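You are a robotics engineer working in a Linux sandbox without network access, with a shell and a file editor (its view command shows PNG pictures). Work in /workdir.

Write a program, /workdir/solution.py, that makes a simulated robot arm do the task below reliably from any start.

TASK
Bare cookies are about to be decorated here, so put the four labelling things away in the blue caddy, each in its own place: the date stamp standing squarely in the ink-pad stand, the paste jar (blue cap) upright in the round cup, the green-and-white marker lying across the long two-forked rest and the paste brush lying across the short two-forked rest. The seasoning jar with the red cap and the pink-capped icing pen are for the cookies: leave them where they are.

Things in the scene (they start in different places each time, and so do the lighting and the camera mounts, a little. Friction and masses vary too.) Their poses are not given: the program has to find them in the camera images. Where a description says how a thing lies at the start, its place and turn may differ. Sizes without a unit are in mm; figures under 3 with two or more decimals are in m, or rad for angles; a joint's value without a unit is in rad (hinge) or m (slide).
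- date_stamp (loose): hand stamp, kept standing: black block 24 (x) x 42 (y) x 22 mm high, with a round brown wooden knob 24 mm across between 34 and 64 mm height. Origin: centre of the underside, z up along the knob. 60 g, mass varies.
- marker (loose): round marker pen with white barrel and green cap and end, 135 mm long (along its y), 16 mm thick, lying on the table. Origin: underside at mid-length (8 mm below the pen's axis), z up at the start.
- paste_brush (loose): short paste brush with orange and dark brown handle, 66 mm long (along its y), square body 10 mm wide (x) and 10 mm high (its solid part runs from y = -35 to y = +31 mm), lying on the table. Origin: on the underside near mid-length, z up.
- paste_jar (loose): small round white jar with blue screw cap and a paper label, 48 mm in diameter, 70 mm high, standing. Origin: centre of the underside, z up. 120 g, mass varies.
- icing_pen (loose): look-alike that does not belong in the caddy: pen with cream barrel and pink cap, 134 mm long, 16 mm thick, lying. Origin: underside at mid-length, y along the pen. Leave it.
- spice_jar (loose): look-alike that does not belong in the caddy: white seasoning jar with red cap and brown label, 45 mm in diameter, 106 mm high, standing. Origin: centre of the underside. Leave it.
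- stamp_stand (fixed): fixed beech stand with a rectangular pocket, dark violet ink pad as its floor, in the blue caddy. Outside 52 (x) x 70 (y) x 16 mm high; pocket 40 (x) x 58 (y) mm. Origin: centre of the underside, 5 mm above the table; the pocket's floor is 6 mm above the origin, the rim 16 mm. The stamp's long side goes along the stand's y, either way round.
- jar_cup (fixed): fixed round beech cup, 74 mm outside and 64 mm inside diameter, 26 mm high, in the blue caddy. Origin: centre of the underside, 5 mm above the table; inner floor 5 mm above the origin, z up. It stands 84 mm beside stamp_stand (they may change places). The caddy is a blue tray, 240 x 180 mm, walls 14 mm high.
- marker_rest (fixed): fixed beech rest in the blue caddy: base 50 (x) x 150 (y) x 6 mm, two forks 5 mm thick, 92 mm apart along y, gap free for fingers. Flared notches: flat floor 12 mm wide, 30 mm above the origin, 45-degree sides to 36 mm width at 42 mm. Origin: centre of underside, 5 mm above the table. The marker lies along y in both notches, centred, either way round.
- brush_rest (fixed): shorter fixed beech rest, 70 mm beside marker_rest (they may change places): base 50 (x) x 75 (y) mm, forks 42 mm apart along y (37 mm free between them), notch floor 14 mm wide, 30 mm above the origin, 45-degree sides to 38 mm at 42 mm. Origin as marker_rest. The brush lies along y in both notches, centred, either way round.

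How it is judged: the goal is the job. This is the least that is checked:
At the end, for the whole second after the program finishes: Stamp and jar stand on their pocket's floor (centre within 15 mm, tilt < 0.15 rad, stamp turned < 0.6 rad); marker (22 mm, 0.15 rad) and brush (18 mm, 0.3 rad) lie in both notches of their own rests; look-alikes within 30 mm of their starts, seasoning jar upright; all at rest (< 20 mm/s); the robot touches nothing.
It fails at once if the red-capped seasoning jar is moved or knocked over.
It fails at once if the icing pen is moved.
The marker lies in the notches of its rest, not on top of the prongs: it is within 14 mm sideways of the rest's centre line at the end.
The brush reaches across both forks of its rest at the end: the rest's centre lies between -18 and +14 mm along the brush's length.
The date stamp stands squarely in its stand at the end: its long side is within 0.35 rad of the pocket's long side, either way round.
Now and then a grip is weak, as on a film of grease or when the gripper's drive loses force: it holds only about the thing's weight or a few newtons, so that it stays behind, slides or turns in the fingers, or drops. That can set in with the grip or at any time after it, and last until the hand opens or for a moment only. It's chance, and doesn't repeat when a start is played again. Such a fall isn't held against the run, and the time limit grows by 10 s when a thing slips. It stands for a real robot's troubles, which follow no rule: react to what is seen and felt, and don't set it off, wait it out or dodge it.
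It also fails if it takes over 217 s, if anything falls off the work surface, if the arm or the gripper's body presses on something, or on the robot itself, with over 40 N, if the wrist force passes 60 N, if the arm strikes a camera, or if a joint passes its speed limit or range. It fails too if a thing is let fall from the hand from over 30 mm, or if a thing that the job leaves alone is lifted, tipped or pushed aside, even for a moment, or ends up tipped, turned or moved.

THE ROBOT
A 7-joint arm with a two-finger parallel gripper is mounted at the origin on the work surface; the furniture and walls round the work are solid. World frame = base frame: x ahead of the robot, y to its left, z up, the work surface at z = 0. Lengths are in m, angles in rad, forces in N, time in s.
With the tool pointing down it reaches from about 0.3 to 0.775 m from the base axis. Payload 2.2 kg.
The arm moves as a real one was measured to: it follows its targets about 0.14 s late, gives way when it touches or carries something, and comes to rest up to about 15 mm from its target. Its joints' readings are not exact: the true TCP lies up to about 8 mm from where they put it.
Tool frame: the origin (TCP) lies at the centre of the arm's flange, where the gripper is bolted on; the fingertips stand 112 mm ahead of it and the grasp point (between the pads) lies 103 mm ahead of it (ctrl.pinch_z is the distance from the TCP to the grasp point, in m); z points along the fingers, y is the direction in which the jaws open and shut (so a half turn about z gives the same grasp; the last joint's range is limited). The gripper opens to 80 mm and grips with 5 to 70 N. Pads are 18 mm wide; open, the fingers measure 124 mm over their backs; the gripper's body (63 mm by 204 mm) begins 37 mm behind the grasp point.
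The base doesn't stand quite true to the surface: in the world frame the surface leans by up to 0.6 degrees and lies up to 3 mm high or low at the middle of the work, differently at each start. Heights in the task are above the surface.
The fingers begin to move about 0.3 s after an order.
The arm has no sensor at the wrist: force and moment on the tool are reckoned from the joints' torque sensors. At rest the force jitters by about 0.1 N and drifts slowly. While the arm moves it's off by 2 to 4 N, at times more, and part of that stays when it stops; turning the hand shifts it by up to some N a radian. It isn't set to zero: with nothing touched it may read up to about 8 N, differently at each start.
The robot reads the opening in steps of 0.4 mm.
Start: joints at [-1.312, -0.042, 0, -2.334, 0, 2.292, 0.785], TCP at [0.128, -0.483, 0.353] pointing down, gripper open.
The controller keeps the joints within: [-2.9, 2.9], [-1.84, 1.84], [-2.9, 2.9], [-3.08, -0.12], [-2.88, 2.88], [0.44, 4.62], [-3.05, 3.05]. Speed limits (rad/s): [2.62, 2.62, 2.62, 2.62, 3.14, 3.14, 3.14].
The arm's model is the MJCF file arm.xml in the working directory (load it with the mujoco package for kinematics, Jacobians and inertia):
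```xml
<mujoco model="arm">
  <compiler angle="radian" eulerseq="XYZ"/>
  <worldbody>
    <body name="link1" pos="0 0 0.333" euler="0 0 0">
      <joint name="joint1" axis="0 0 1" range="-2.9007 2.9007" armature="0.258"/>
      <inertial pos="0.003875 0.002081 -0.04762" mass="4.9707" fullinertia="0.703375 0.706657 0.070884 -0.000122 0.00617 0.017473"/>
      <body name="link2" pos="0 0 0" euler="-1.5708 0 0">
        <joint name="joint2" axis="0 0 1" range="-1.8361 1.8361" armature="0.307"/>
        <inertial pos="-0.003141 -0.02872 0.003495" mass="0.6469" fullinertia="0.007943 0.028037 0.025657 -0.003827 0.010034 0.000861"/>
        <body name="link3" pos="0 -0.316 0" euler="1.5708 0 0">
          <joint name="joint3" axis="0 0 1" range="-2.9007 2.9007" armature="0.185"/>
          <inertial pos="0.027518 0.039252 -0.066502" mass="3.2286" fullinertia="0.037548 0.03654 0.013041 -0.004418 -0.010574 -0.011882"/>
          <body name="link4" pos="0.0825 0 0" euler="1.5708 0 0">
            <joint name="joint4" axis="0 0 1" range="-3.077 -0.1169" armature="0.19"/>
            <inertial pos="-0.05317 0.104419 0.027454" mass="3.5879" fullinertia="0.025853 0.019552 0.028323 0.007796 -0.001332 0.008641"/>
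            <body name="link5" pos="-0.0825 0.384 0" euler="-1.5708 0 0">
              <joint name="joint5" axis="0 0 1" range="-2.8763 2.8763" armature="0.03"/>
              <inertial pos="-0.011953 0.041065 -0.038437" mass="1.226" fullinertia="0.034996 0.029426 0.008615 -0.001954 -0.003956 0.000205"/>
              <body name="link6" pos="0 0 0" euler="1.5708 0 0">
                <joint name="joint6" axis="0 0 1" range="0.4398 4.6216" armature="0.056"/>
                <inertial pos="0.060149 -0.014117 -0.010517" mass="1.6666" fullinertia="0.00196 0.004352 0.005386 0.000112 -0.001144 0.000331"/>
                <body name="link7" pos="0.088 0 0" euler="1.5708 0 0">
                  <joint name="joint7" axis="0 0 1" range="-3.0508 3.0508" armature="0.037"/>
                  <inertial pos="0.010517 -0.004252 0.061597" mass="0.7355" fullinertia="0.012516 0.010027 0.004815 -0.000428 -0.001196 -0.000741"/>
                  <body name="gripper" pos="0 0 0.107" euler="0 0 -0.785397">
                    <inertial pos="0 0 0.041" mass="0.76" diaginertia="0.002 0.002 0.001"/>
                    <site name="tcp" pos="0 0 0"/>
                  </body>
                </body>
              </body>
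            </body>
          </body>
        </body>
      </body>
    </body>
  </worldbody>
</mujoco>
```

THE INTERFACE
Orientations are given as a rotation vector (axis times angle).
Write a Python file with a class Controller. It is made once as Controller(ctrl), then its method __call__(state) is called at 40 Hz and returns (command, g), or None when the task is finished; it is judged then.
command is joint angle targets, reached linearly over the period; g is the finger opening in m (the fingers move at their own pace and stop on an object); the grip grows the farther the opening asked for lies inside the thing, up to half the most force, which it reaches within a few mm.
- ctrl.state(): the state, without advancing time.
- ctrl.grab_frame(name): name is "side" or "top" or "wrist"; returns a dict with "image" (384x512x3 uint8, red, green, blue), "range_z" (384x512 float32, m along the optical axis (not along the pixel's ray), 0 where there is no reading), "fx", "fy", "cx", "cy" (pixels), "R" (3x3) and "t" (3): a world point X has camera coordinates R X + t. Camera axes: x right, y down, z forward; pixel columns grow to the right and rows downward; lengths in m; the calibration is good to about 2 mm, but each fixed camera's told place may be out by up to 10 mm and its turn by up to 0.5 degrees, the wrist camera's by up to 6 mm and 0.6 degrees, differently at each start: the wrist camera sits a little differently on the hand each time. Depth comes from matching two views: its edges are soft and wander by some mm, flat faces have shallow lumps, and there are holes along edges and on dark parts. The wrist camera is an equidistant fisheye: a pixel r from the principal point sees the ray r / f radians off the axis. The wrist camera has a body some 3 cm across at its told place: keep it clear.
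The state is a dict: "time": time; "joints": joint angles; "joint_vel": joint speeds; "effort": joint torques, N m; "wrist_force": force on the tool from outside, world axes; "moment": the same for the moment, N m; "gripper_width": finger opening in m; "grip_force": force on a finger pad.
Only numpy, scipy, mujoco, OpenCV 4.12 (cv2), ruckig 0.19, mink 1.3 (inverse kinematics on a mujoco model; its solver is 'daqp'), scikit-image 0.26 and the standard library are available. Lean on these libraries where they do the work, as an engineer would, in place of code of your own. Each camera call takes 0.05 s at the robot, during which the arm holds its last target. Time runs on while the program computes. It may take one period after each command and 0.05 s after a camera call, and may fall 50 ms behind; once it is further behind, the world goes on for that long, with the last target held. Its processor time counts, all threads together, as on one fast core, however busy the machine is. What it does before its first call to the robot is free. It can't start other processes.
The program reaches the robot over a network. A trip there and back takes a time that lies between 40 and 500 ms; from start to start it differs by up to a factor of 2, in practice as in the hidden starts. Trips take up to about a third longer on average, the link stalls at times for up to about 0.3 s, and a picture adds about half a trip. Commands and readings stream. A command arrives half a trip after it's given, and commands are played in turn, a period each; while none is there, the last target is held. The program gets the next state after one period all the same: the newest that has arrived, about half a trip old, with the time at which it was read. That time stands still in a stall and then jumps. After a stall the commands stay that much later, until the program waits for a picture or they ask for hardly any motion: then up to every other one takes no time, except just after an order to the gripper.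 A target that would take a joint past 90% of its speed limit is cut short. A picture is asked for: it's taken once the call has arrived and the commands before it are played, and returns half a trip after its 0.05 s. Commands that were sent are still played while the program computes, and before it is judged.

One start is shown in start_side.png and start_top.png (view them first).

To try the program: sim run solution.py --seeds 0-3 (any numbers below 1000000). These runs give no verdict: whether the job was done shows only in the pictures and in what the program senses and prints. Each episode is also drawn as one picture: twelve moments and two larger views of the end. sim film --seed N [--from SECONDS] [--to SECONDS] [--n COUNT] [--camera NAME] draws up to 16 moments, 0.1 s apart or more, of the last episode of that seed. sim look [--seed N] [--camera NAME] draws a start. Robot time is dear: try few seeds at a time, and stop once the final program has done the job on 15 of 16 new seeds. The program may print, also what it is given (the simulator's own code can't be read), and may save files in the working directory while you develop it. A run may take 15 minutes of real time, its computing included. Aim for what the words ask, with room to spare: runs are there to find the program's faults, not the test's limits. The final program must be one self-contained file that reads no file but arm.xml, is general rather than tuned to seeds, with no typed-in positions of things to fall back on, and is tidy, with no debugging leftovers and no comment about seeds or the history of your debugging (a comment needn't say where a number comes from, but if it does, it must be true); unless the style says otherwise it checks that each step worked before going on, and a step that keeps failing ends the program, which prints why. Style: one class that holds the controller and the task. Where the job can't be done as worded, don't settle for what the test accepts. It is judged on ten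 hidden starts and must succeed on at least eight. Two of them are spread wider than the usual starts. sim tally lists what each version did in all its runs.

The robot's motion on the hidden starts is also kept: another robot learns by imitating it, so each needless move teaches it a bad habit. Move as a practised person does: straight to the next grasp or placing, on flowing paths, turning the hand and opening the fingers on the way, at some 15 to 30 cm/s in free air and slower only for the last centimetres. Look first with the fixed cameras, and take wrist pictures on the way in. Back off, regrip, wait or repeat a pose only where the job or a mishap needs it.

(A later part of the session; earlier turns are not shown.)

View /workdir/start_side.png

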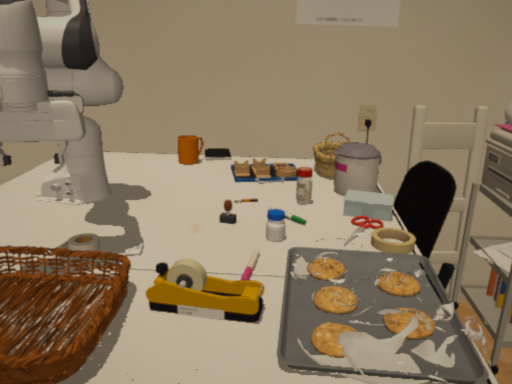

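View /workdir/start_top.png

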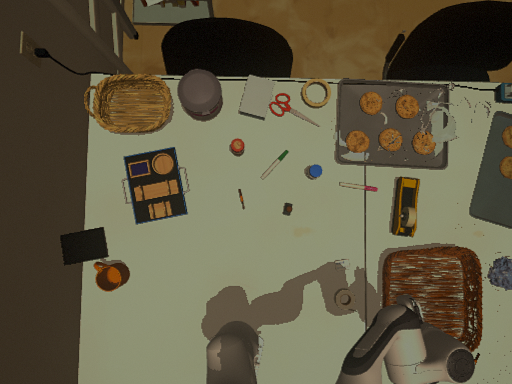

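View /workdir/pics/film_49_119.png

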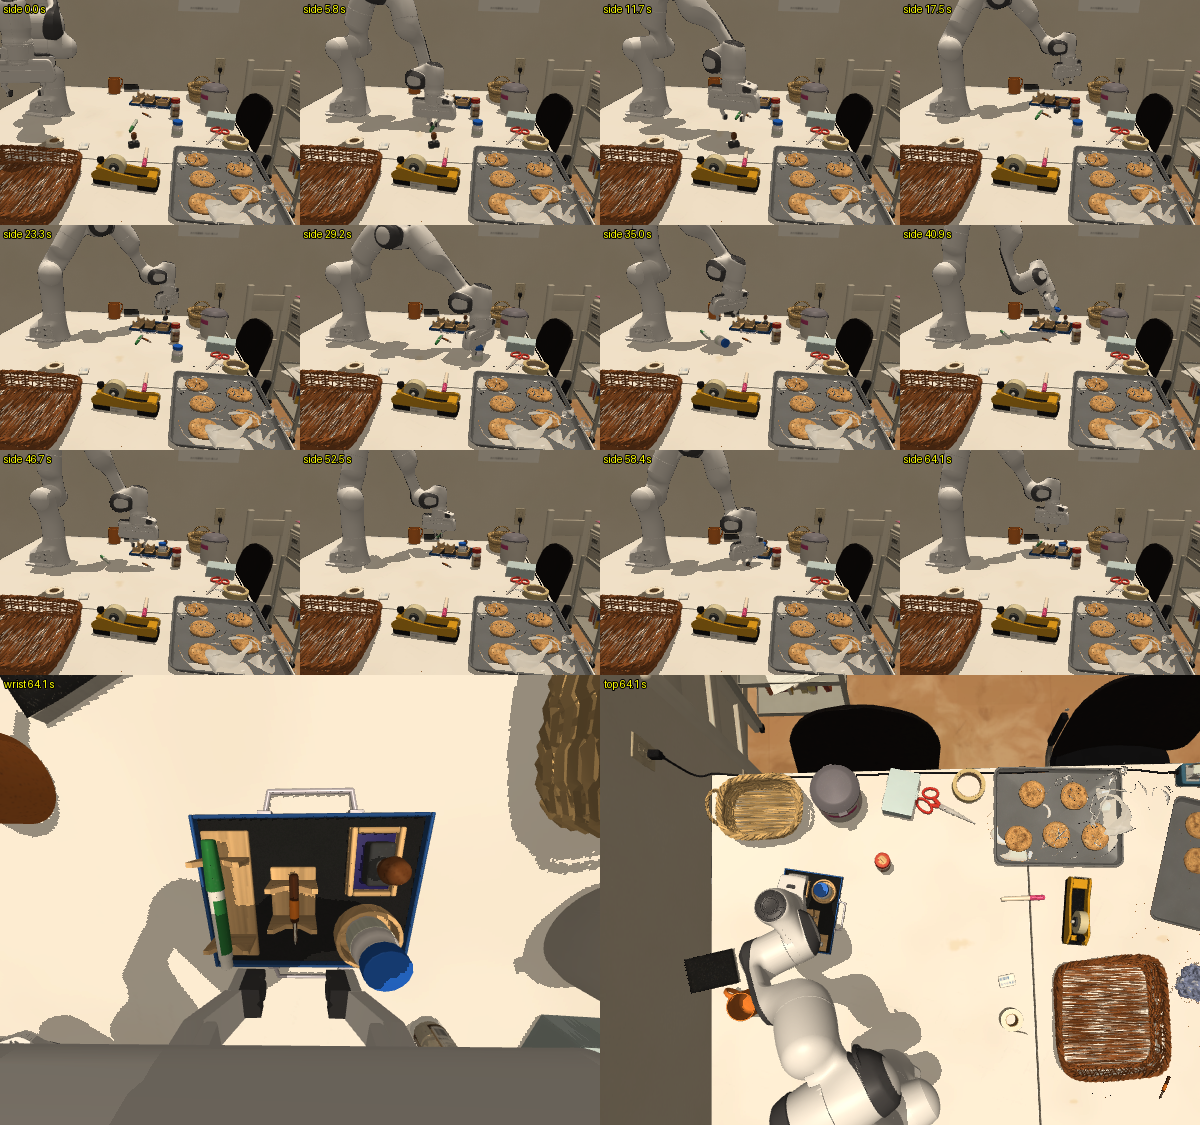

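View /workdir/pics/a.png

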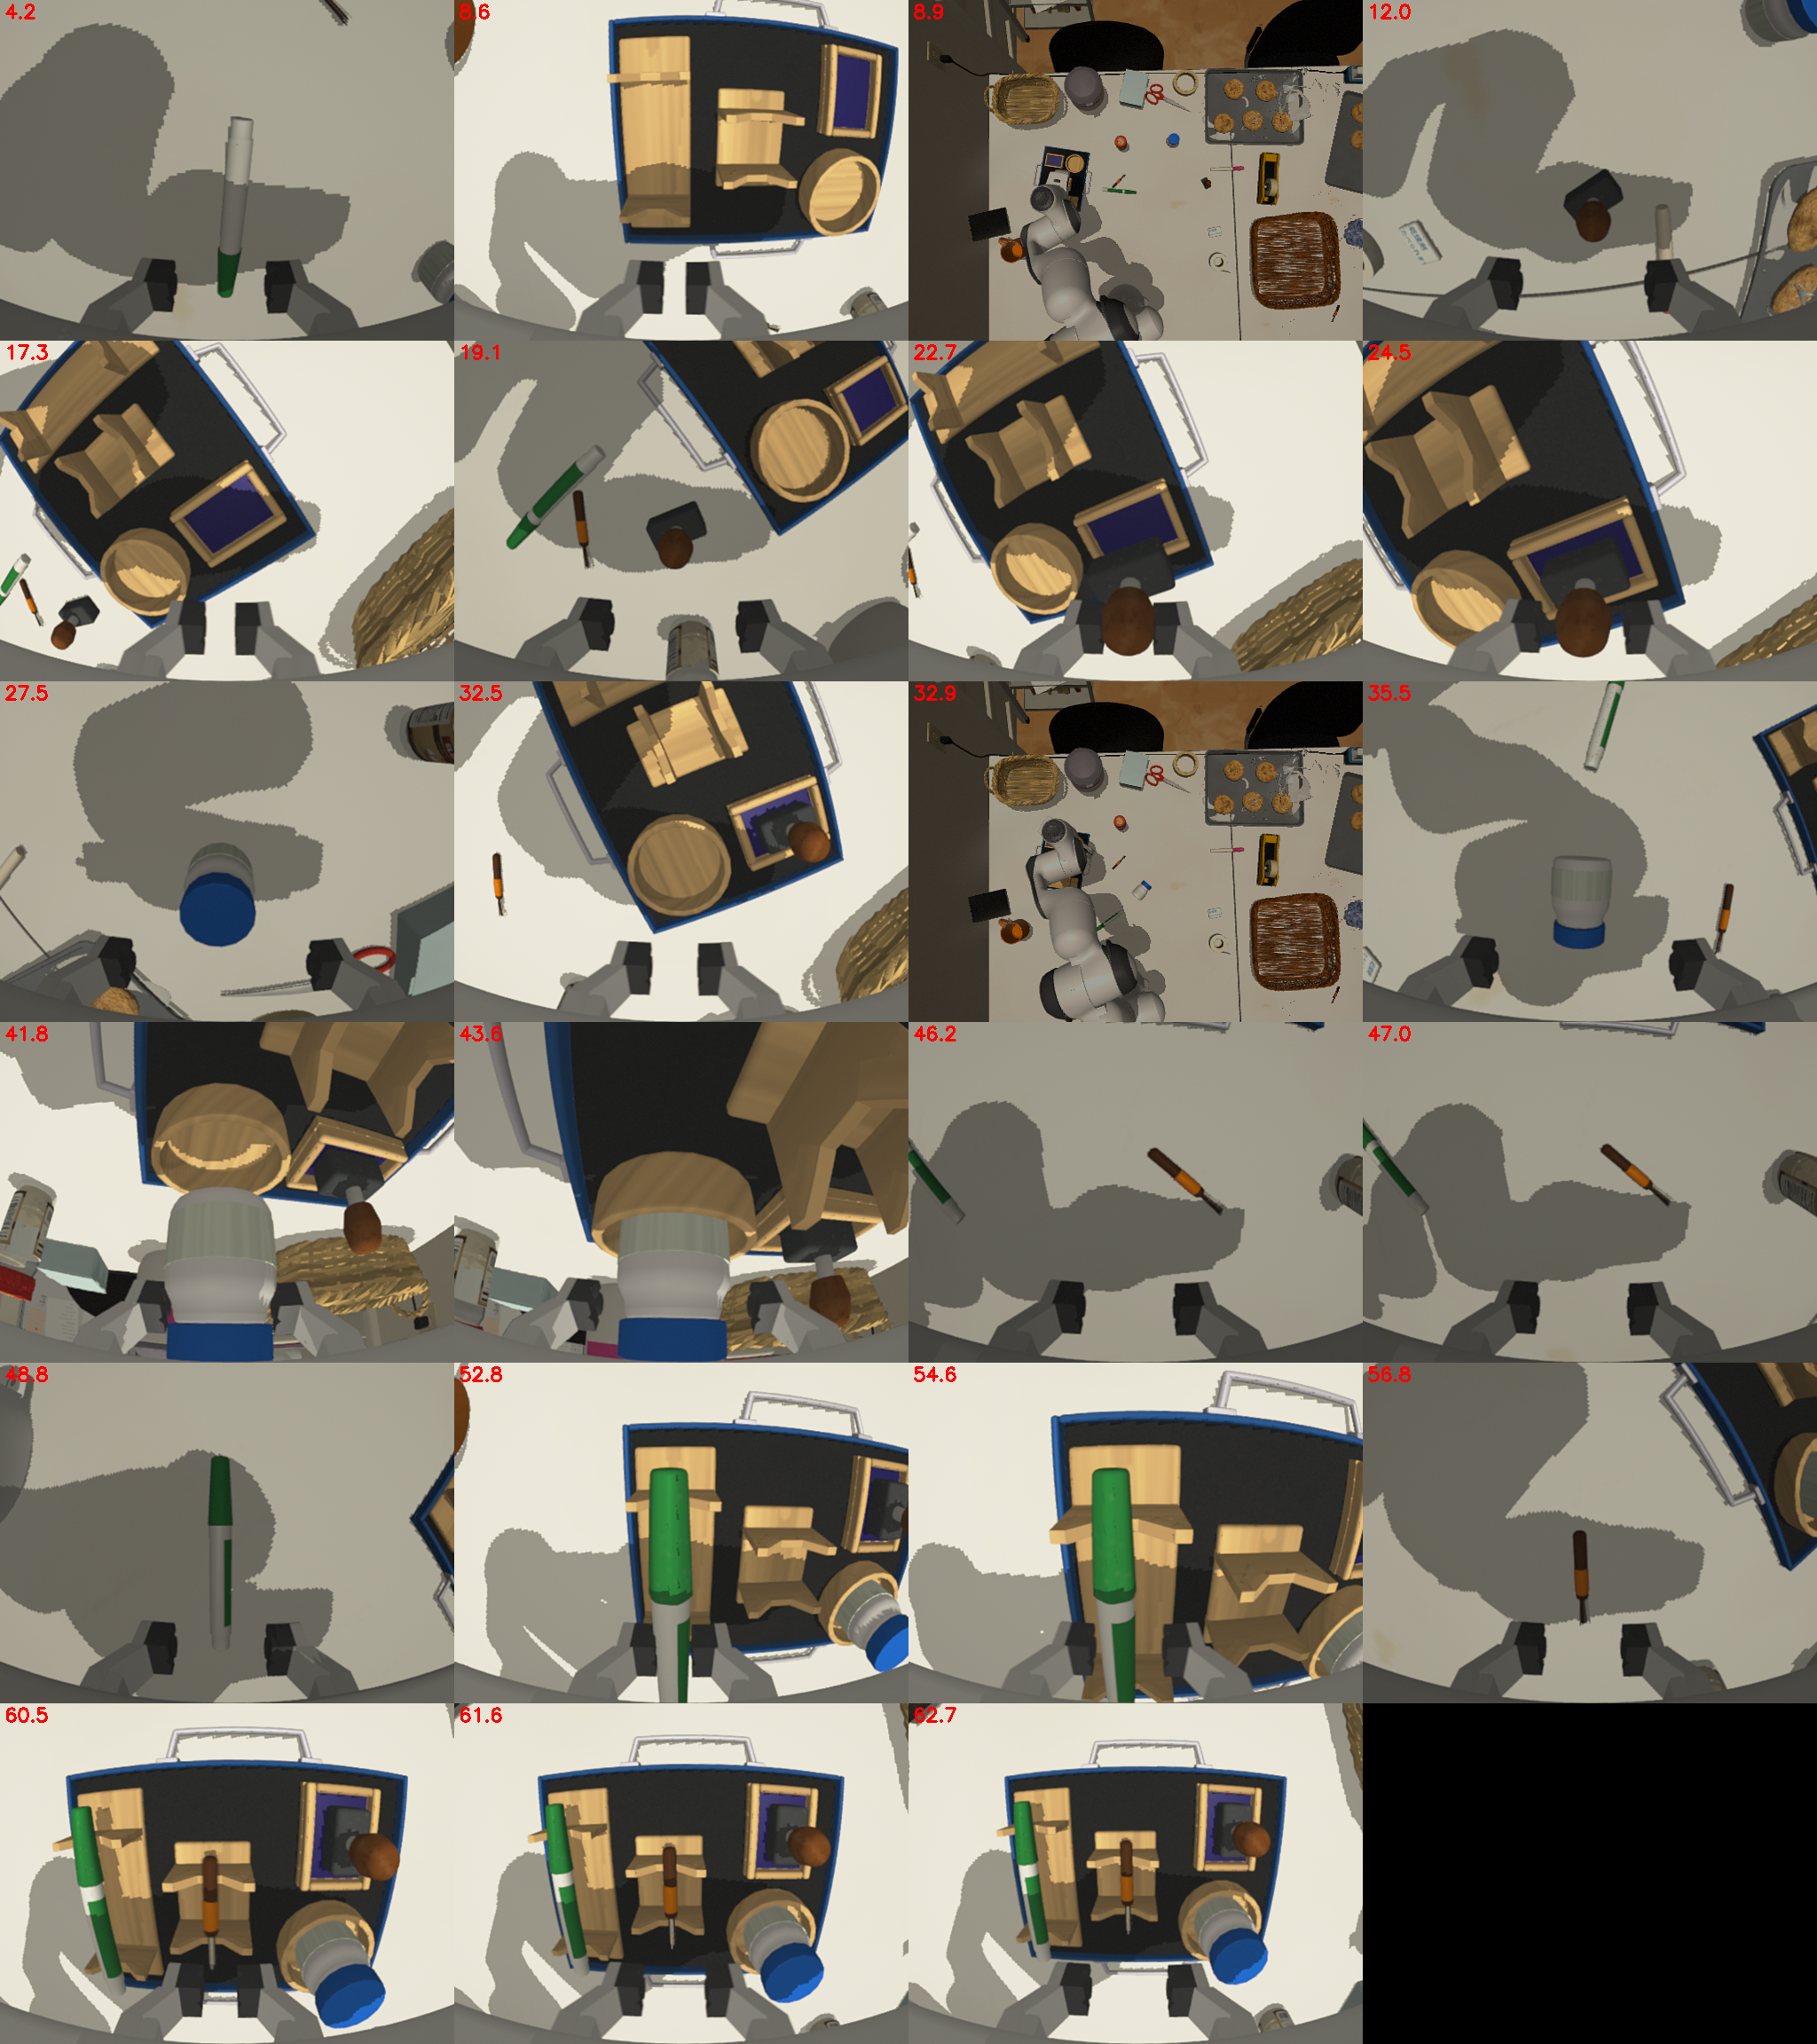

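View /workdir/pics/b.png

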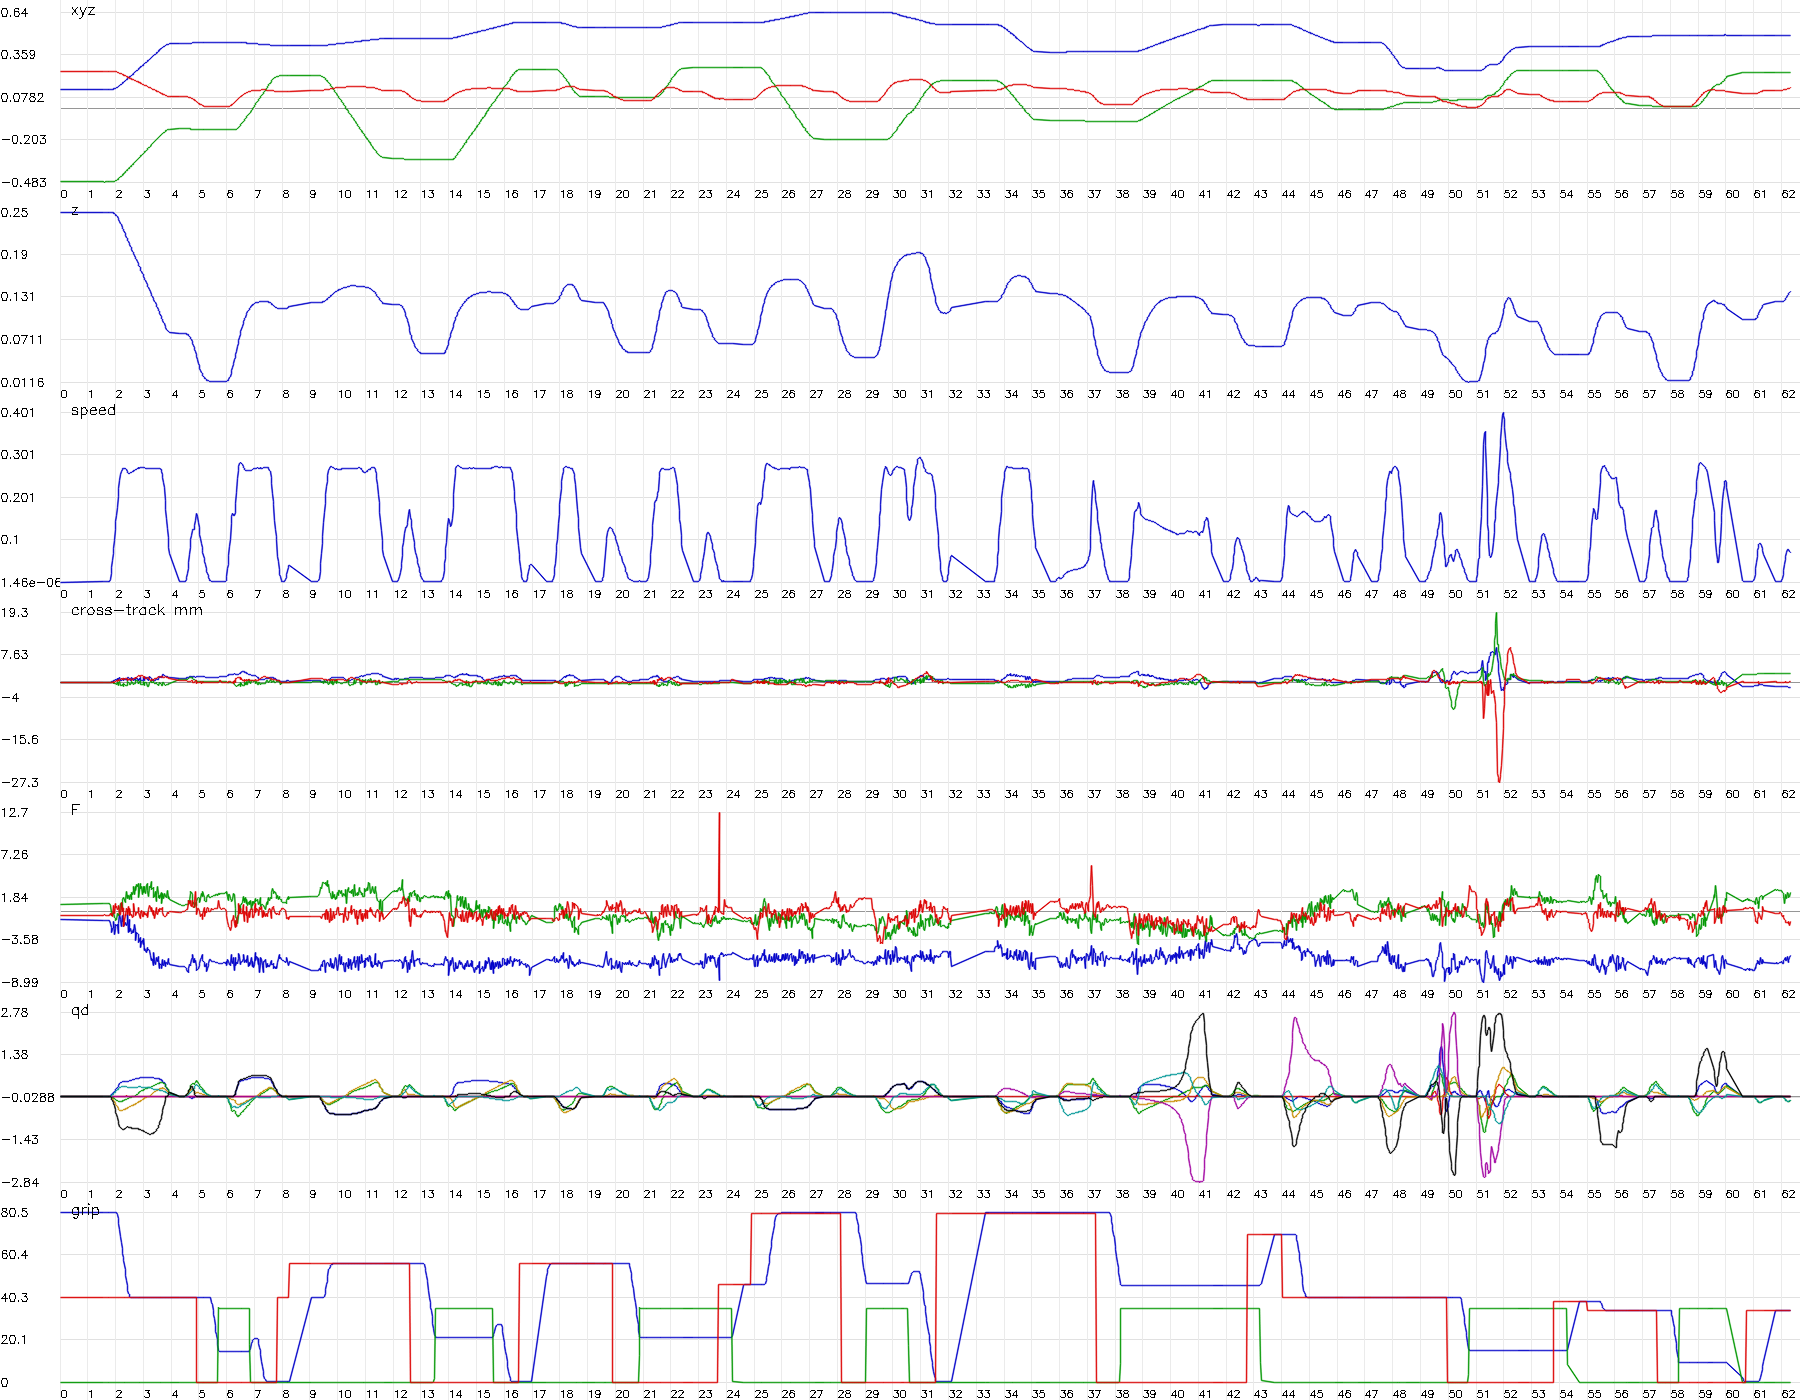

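```bash
cd /workdir; cat > dev/t6.py <<'E'
from replay import *
import glob
for k in sys.argv[1:]:
    c,F,fr,log=load(k); print(k)
    for i,r in enumerate(fr):
        if i<2 or r['name']!='wrist': continue
        T=at(c,F,i); v=c.wrist_view(); before=c.caddy.pose[0].copy()
        if not c.see_caddy(v): continue
        p,R=fk(r['state']['joints']); w=v.points[(v.points[:,2]>.016)&(v.points[:,2]<.05)]; g=abs(c.caddy.wood(S.to_local(w,c.caddy.pose)))
        print(' %.1f'%r['state']['time'],str(r['held']).ljust(6),'caddy',(c.caddy.pose[0]*1000).round(1),'%.1f'%np.degrees(S.heading(c.caddy.pose[1][:,0])),'hand-state',((v.hand[0]+[0,0,c.floor]-p)*1000).round(1),'yaw %.0f z %.0f'%(np.degrees(c.pose[3]),c.pose[2]*1000),'inl %.2f'%np.mean(g[g<.01]<.0015))
E
python dev/t6.py fb24be 50c0b2 67d7e5
```

```text
fb24be
 8.6 None   caddy [497.2 241.5   0.1] -9.6 hand-state [-0.1 -0.1 -0.7] yaw 80 z 118 inl 0.97
 17.3 None   caddy [497.6 241.1   0.2] -9.8 hand-state [-0.  -0.  -0.4] yaw 135 z 117 inl 0.97
 19.1 None   caddy [498.  240.6   0.2] -9.7 hand-state [-0.   0.6  0.1] yaw 135 z 120 inl 0.96
 22.7 stamp  caddy [497.8 241.4   0.2] -9.8 hand-state [-0. -0.  0.] yaw 147 z 109 inl 0.97
 24.5 None   caddy [497.  241.6   0.2] -9.9 hand-state [0.1 0.  0.4] yaw 147 z 59 inl 0.91
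 32.5 None   caddy [497.7 241.2   0.2] -9.7 hand-state [-0.  -0.  -0.4] yaw 147 z 119 inl 0.92
 41.8 jar    caddy [497.2 241.1   0.2] -9.5 hand-state [-0. -0.  0.] yaw 182 z 102 inl 0.90
 43.6 None   caddy [496.7 241.1   0.3] -9.5 hand-state [-0.1 -0.  -0.1] yaw 182 z 58 inl 0.72
 52.8 marker caddy [496.7 242.1   0.2] -9.8 hand-state [-0.2 -0.2  0.2] yaw 80 z 94 inl 0.81
 54.6 None   caddy [496.2 242.5   0.2] -9.8 hand-state [0.  0.  0.1] yaw 80 z 46 inl 0.83
 56.8 None   caddy [497.5 240.4   0.2] -9.5 hand-state [-0.   0.7  0.1] yaw 133 z 79 inl 0.72
 60.5 brush  caddy [497.5 246.1   0.2] -9.9 hand-state [0.  0.  0.3] yaw 80 z 95 inl 0.66
 61.6 None   caddy [497.4 241.2   0.2] -9.6 hand-state [0.1 0.1 0.1] yaw 80 z 120 inl 0.73
 62.7 None   caddy [497.5 240.7   0.2] -9.8 hand-state [-0. -0. -0.] yaw 80 z 140 inl 0.74
50c0b2
 8.5 brush  caddy [497.2 273.3   0.2] 11.0 hand-state [ 0. -0.  0.] yaw -80 z 95 inl 0.97
 10.4 None   caddy [497.1 273.4   0.1] 11.1 hand-state [-0. -0. -0.] yaw -79 z 46 inl 0.85
 19.1 marker caddy [497.8 273.2   0.1] 11.1 hand-state [ 2.6 -3.5  0.9] yaw -79 z 96 inl 0.90
 20.9 None   caddy [497.5 273.2   0.2] 11.1 hand-state [ 0. -0. -0.] yaw -79 z 45 inl 0.87
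 29.0 stamp  caddy [498.2 266.9   0.2] 11.2 hand-state [ 0. -0.  0.] yaw -99 z 109 inl 0.77
 30.9 None   caddy [497.6 271.6   0.1] 11.1 hand-state [0.1 0.  0.2] yaw -98 z 59 inl 0.86
 36.5 jar    caddy [498.7 268.3   0.1] 11.2 hand-state [-0. -0.  0.] yaw -83 z 102 inl 0.68
 38.3 None   caddy [497.8 272.4   0. ] 11.1 hand-state [0.1 0.1 0.5] yaw -83 z 52 inl 0.82
 39.7 None   caddy [497.8 272.7   0.1] 11.1 hand-state [-0.  -0.  -0.2] yaw -83 z 140 inl 0.80
67d7e5
 13.2 brush  caddy [537.8 354.7   0.1] -0.3 hand-state [-0.  -0.   0.3] yaw -1 z 94 inl 0.98
 15.1 None   caddy [537.1 354.5   0.2] -0.4 hand-state [0.1 0.1 0.2] yaw -0 z 45 inl 0.87
 21.1 marker caddy [538.2 353.5   0.2] -0.4 hand-state [ 0.  -0.1  0. ] yaw 90 z 94 inl 0.92
 22.9 None   caddy [538.1 353.6   0.2] -0.5 hand-state [-0.   0.   0.3] yaw 90 z 45 inl 0.89
 31.1 jar    caddy [538.1 352.7   0.2] -0.5 hand-state [-0. -0. -0.] yaw 90 z 99 inl 0.85
 33.0 None   caddy [538.2 352.5   0.2] -0.5 hand-state [0.  0.  0.4] yaw 90 z 52 inl 0.75
 40.8 stamp  caddy [538.  352.4   0.2] -0.6 hand-state [-0. -0. -0.] yaw 122 z 105 inl 0.81
 42.9 None   caddy [538.4 352.6   0.1] -0.4 hand-state [0.1 0.  0.5] yaw 123 z 59 inl 0.81
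 44.1 None   caddy [538.1 352.4   0. ] -0.5 hand-state [-0.  -0.  -0.3] yaw 123 z 140 inl 0.79
```

```bash
cd /workdir; python - <<'E'
import sys; sys.path.insert(0,'dev'); from ed import Ed
r=Ed()
r.between('        slides = np.array(list(product(*[np.arange(-0.024','        if pose is None or np.mean','''        # Thin walls seen from one side would fit their far faces just as well, so the search
        # pushes the points on along their rays and wants them inside the wood.
        probes = walls[thin_out(len(walls), 200)]
        rays = probes - to_world(self.mount[0], view.hand)
        probes = probes + 0.0025 * rays / np.linalg.norm(rays, axis=1, keepdims=True)
        slide = np.zeros(3)
        for step in (0.006, 0.002):
            slides = slide + step * np.array(list(product(range(-4, 5), range(-4, 5), [0])))
            gaps = self.caddy.wood(to_local(probes - slides[:, None], self.caddy.pose))
            slide = slides[np.clip(gaps, -0.001, step).sum(1).argmin()]
        pose = self.align_surface(self.caddy, np.vstack([walls, points[::6]]), (position + slide, frame),
                                  tilting=False, gates=(0.004, 0.002))
''')
r('length=0.135','length=0.132')
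r('''        if np.ptp(slides) < 0.006:
            slide = slides.mean()
        elif seen.all():
            slide = slides[int(bearing[1] < bearing[0] + 0.2)]
        else:
            slide = slides @ seen
''','''        if seen.all() and np.ptp(slides) < 0.006:
            slide = slides.mean()
        else:
            slide = slides[int(bearing[1] < bearing[0] + 0.2)] if seen.all() else slides @ seen
            slide *= abs(slide) > 0.004     # one end alone is no surer than the surface fit
''')
r('cost=[0, 0, 0.05, 0, 0, 0, 0]','cost=[0, 0, 0.012, 0, 0.008, 0, 0]')
r('damping=1e-5','damping=1e-6')
r('self.elbow_task = mink','self.posture_task = mink');r('self.elbow_task.set_target','self.posture_task.set_target');r('self.elbow_task]','self.posture_task]')
r('TURN_SPEED = 1.7','JOINT_SPEEDS = np.array([1.2, 1.2, 1.2, 1.2, 1.5, 1.5, 1.7])')
r('''        spin = np.hypot(first[:, 3] - np.gradient(np.arctan2(poses[:, 1], poses[:, 0]), u), 2.5 * first[:, 4])
        limit = np.maximum(spin / TURN_SPEED, np.sqrt(bend / BEND_ACCEL)) * SPEED
''','''        joints = [self.recent[-1]]
        for pose in poses[20::20]:
            joints.append(self.solve(pose, joints[-1], rounds=1))
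        spin = np.repeat((abs(np.diff(joints, axis=0)) / JOINT_SPEEDS).max(1), 20) / u[20]
        limit = np.maximum(np.r_[spin, spin[-1]], np.sqrt(bend / BEND_ACCEL)) * SPEED
''')
r('u = np.linspace(0, 1, 400)','u = np.linspace(0, 1, 401)')
r('def solve(self, pose, joints):','def solve(self, pose, joints, rounds=2):')
r('        for _ in range(2):\n            step = mink','        for _ in range(rounds):\n            step = mink')
r('''("pale", rod(0, -67.5, 23, 7.5))]''','''("pale_or_green", rod(0, -67.5, 23, 7.5))]''')
r('''        tints["dark_raised"] =''','''        tints["pale_or_green"] = np.maximum(tints["pale"], tints["green"])
        tints["dark_raised"] =''')
r('''+ 15 * skew
''','''+ 15 * skew
            cost += 15 * np.linalg.norm((centre - self.pose[:3])[:2]) * aimed
''')
E
export OMP_NUM_THREADS=1 OPENBLAS_NUM_THREADS=1; python dev/t6.py fb24be 50c0b2 | cut -c1-48
cat > dev/t7.py <<'E'
from replay import *
c,F,fr,log=load('fb24be'); q=log[0][0]['joints']; Q=[];E=[]
t0=time.process_time()
for l in log:
    c.floor=l[6]; q=c.solve(l[3],q); Q.append(q); E.append(np.linalg.norm(c.measured_pose(q)[:3]-l[3][:3]))
print((time.process_time()-t0)/len(log))
V=abs(np.diff(Q,axis=0))*40; t=np.array([l[0]['time'] for l in log])[1:]; E=np.array(E[1:])
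for a,b in((0,35),(35,47),(47,53),(53,70)): k=(t>a)&(t<b); print(a,b,V[k].max(0),E[k].max())
log=pickle.load(open('logs/50c0b2.pkl','rb'))[0]
for l in log[::6]:
    if 13<l[0]['time']<16: print(l[0]['time'],l[3])
E
python dev/t7.py
```

```text
fb24be
 8.6 None   caddy [497.3 241.5   0.1] -9.6 hand-
 17.3 None   caddy [497.6 241.1   0.2] -9.8 hand
 19.1 None   caddy [498.  240.6   0.2] -9.7 hand
 22.7 stamp  caddy [497.8 241.3   0.2] -9.8 hand
 24.5 None   caddy [497.  241.6   0.2] -9.9 hand
 32.5 None   caddy [497.8 241.2   0.2] -9.7 hand
 41.8 jar    caddy [497.2 241.1   0.2] -9.5 hand
 43.6 None   caddy [496.7 241.1   0.2] -9.5 hand
 52.8 marker caddy [496.9 242.2   0.2] -9.7 hand
 54.6 None   caddy [496.2 242.6   0.2] -9.8 hand
 56.8 None   caddy [497.5 240.4   0.2] -9.5 hand
 60.5 brush  caddy [497.1 241.4   0.2] -9.7 hand
 61.6 None   caddy [497.3 241.2   0.2] -9.6 hand
 62.7 None   caddy [497.5 240.7   0.1] -9.8 hand
50c0b2
 8.5 brush  caddy [497.2 273.2   0.2] 11.0 hand-
 10.4 None   caddy [497.1 273.4   0.1] 11.1 hand
 19.1 marker caddy [497.8 273.3   0.2] 11.1 hand
 20.9 None   caddy [497.5 273.2   0.2] 11.1 hand
 29.0 stamp  caddy [497.9 271.8   0.1] 11.2 hand
 30.9 None   caddy [497.7 271.6   0.1] 11.1 hand
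 36.5 jar    caddy [497.8 272.4   0.1] 11.2 hand
 38.3 None   caddy [497.6 272.3   0. ] 11.2 hand
 39.7 None   caddy [497.8 272.6   0.1] 11.1 hand
0.0006141505251097026
0 35 [0.6279 0.6758 0.0415 0.5663 0.2631 0.5028 1.2514] 1.3820645862622298e-05
35 47 [18.629   4.4927 17.1721  1.9337 19.1806  5.184  15.6467] 0.013031529919345274
47 53 [62.0516 13.9196 55.0926  8.4163 58.0789 14.6279 40.3199] 0.12292484565789727
53 70 [0.5679 0.6418 0.     0.329  0.     0.5483 1.7059] 2.075278440580201e-08
13.5167 [ 0.509  -0.1701  0.1339 -2.0774  0.    ]
13.675 [ 0.514  -0.1618  0.141  -2.0769  0.    ]
13.825 [ 0.5284 -0.1382  0.1543 -2.0756  0.    ]
13.975 [ 0.5491 -0.1044  0.1579 -2.0736  0.    ]
14.1167 [ 0.5654 -0.0776  0.1505 -2.072   0.    ]
14.2667 [ 0.5717 -0.0673  0.137  -2.0716  0.    ]
14.4167 [ 0.5727 -0.0656  0.1334 -2.0716  0.    ]
14.5667 [ 0.5727 -0.0656  0.133  -2.0716  0.    ]
14.725 [ 0.5727 -0.0656  0.1238 -2.0716  0.    ]
14.8667 [ 0.5727 -0.0656  0.0959 -2.0716  0.    ]
15.025 [ 0.5727 -0.0656  0.0579 -2.0716  0.    ]
15.1583 [ 0.5727 -0.0656  0.0317 -2.0716  0.    ]
15.325 [ 0.5727 -0.0656  0.0173 -2.0716  0.    ]
15.475 [ 0.5727 -0.0656  0.0111 -2.0716  0.    ]
15.625 [ 0.5727 -0.0656  0.0103 -2.0716  0.    ]
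15.7667 [ 0.5727 -0.0656  0.0103 -2.0716  0.    ]
15.9083 [ 0.5727 -0.0656  0.0103 -2.0716  0.    ]
```

```bash
cd /workdir; cat > dev/t7.py <<'E'
from replay import *
import mink
c,F,fr,log=load('fb24be')
t=np.array([l[0]['time'] for l in log])[1:]
for c3,c5,g in ((.05,0,1),(.012,.008,.1),(.012,.008,.03),(.012,.012,.03),(.012,.005,.03),(.012,.008,.01)):
    c.posture_task=mink.PostureTask(c.model,cost=[0,0,c3,0,c5,0,0],gain=g); c.posture_task.set_target(np.zeros(7))
    q=log[0][0]['joints']; Q=[];E=[]
    for l in log:
        c.floor=l[6]; q=c.solve(l[3],q); Q.append(q); E.append(np.linalg.norm(c.measured_pose(q)[:3]-l[3][:3]))
    Q=np.array(Q);V=abs(np.diff(Q,axis=0))*40;E=np.array(E[1:]); print(c3,c5,g)
    for a,b in((0,35),(35,47),(47,53)): k=(t>a)&(t<b); print('  ',a,b,V[k].max(0).round(2),'%.4f'%E[k].max(),abs(Q[1:][k]).max(0)[[2,3,4,6]].round(2))
E
export OMP_NUM_THREADS=1 OPENBLAS_NUM_THREADS=1;python dev/t7.py
```

```text
0.05 0 1
   0 35 [0.63 0.68 0.   0.57 0.26 0.5  1.25] 0.0000 [0.   2.69 0.19 2.1 ]
   35 47 [0.4  0.62 0.   0.71 3.23 0.78 2.82] 0.0000 [0.   2.61 2.33 2.2 ]
   47 53 [ 6.58  4.44  4.48  1.38 19.99  4.53 14.82] 0.0274 [0.18 3.04 1.78 2.59]
0.012 0.008 0.1
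   0 35 [0.63 0.68 0.05 0.57 0.26 0.5  1.25] 0.0000 [0.02 2.69 0.19 2.1 ]
   35 47 [4.99 1.03 5.57 2.01 7.66 2.06 7.67] 0.0010 [0.67 2.61 2.27 2.17]
   47 53 [ 8.79 12.81  7.13  1.7  11.43 12.33  8.68] 0.0085 [2.   3.04 1.89 2.22]
0.012 0.008 0.03
   0 35 [0.63 0.68 0.05 0.57 0.26 0.5  1.24] 0.0000 [0.03 2.69 0.19 2.1 ]
   35 47 [1.56 0.62 2.02 1.29 4.93 0.79 4.98] 0.0001 [0.51 2.61 2.27 2.17]
   47 53 [6.27 7.61 7.53 1.37 6.73 7.36 5.11] 0.0013 [2.04 3.04 1.86 2.22]
0.012 0.012 0.03
   0 35 [0.63 0.68 0.1  0.57 0.25 0.5  1.24] 0.0000 [0.04 2.69 0.19 2.1 ]
   35 47 [2.15 0.73 2.06 0.42 1.41 1.21 1.59] 0.0000 [1.04 2.61 0.56 2.16]
   47 53 [7.97 4.92 8.55 1.43 6.56 4.81 5.05] 0.0013 [2.17 3.04 1.83 2.26]
0.012 0.005 0.03
   0 35 [0.63 0.68 0.05 0.57 0.26 0.5  1.24] 0.0000 [0.03 2.69 0.19 2.1 ]
   35 47 [0.41 0.62 0.49 0.79 3.4  0.78 3.16] 0.0000 [0.16 2.61 2.3  2.19]
   47 53 [ 6.21 10.57  7.46  1.7   8.95 10.16  6.33] 0.0011 [2.   3.04 1.88 2.2 ]
0.012 0.008 0.01
   0 35 [0.63 0.68 0.05 0.57 0.26 0.5  1.24] 0.0000 [0.05 2.69 0.19 2.1 ]
   35 47 [1.1  0.62 1.27 1.19 4.49 0.79 4.62] 0.0000 [0.47 2.61 2.3  2.18]
   47 53 [6.31 3.72 7.58 1.24 5.87 3.6  4.53] 0.0011 [2.08 3.04 1.86 2.26]
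```

```bash
cd /workdir; python - <<'E'
import sys; sys.path.insert(0,'dev'); from ed import Ed
r=Ed()
r('cost=[0, 0, 0.012, 0, 0.008, 0, 0]','cost=[0, 0, 0.05, 0, 0, 0, 0]')
r('damping=1e-6, limits=self.limits','damping=1e-5, limits=limits')
r('''        self.limits = [mink.ConfigurationLimit(self.model, min_distance_from_limits=0.04)]
''','''        self.range_limit = mink.ConfigurationLimit(self.model, min_distance_from_limits=0.04)
        self.speed_limit = mink.VelocityLimit(self.model, {f"joint{i + 1}": 1.25 * speed
                                                           for i, speed in enumerate(JOINT_SPEEDS)})
''')
r.between('    def solve(self','        position, frame = hand_frame(pose)','''    def solve(self, pose, joints, timed=False):
        """Joints for a hand pose, from `joints`; if `timed`, no farther than they may go in a period."""
        limits = [self.range_limit] + [self.speed_limit] * timed
''')
r('for _ in range(rounds):','for _ in range(2):')
r('self.posture_task], 1.0, "daqp"','self.posture_task], DT / 2, "daqp"')
r('integrate_inplace(step, 1.0)','integrate_inplace(step, DT / 2)')
r('joints[-1], rounds=1)','joints[-1])')
r('after = self.solve(pose, joints)','after = self.solve(pose, joints, timed=True)')
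E
cat > dev/t7.py <<'E'
from replay import *
c,F,fr,log=load('fb24be')
def run(g,name):
    Q=[];C=[];E=[];t0=time.process_time()
    for cmd in g: Q.append(c.recent[1]); C.append(cmd); E.append(np.linalg.norm(c.measured_pose(Q[-1])[:3]-c.pose[:3]))
    print(name,'%.1fs'%(len(Q)/40),(abs(np.diff(Q,axis=0))*40).max(0).round(1),(abs(np.diff(C,axis=0))*40).max(0).round(1),'%.4f'%max(E),np.round(Q[-1],2))
idx=lambda t:int(np.argmin([abs(f['state']['time']-t) for f in fr]))
T=at(c,F,idx(35.5)); run(c.lower(np.array([.3768,-.0817,.0244,2.396,-.873])),'tilt pick')
run(c.travel(fr[idx(41.8)]['pose']),'carry'); run(c.lower(fr[idx(43.6)]['pose']),'lower');run(c.travel(fr[idx(46.2)]['pose']),'back')
run(c.travel(fr[idx(48.8)]['pose']),'near'); run(c.lower(np.array([.2512,.0606,.0107,2.176,0])),'near pick'); run(c.travel(fr[idx(52.8)]['pose']),'away')
E
export OMP_NUM_THREADS=1 OPENBLAS_NUM_THREADS=1;python dev/t7.py
```

```text
tilt pick 1.4s [0.3 0.9 0.  0.8 0.3 1.2 0.3] [1.8 2.9 0.2 3.7 0.6 3.3 1.3] 0.0000 [-0.35  0.59 -0.   -2.14  0.31  1.88 -2.19]
carry 3.5s [0.8 0.8 0.  0.5 1.5 1.3 1.3] [1.4 1.9 0.2 1.2 1.6 1.3 1.4] 0.0000 [ 0.26  0.43  0.   -2.13 -2.19  2.97  0.01]
lower 0.9s [0.1 0.3 0.  0.1 0.4 0.1 0.5] [0.1 0.4 0.  0.3 0.6 0.2 0.7] 0.0000 [ 0.27  0.54  0.   -2.07 -2.33  2.94  0.17]
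back 2.3s [0.4 0.4 0.  0.4 1.5 0.4 0.9] [0.5 0.9 0.2 0.7 1.5 0.7 1.1] 0.0000 [-0.01  0.13 -0.   -2.61 -0.    2.74 -0.69]
near 1.3s [0.2 0.5 0.  0.6 0.9 0.5 1.7] [0.3 1.  0.2 0.7 0.9 0.7 1.7] 0.0000 [ 0.13 -0.14 -0.   -3.02  0.56  2.7  -1.8 ]
near pick 1.9s [1.5 0.6 0.8 0.4 1.9 1.  1.4] [ 6.4 13.2  2.8  6.5  7.9  2.2  6.5] 0.0211 [ 0.58  0.31  0.   -2.83  1.72  3.14 -2.54]
away 4.3s [1.5 1.2 1.4 0.8 1.9 1.2 1.5] [12.3 29.6 13.4  7.9  9.4 12.5  6.1] 0.0289 [ 0.56  0.24  0.   -2.46 -0.    2.69 -0.06]
```

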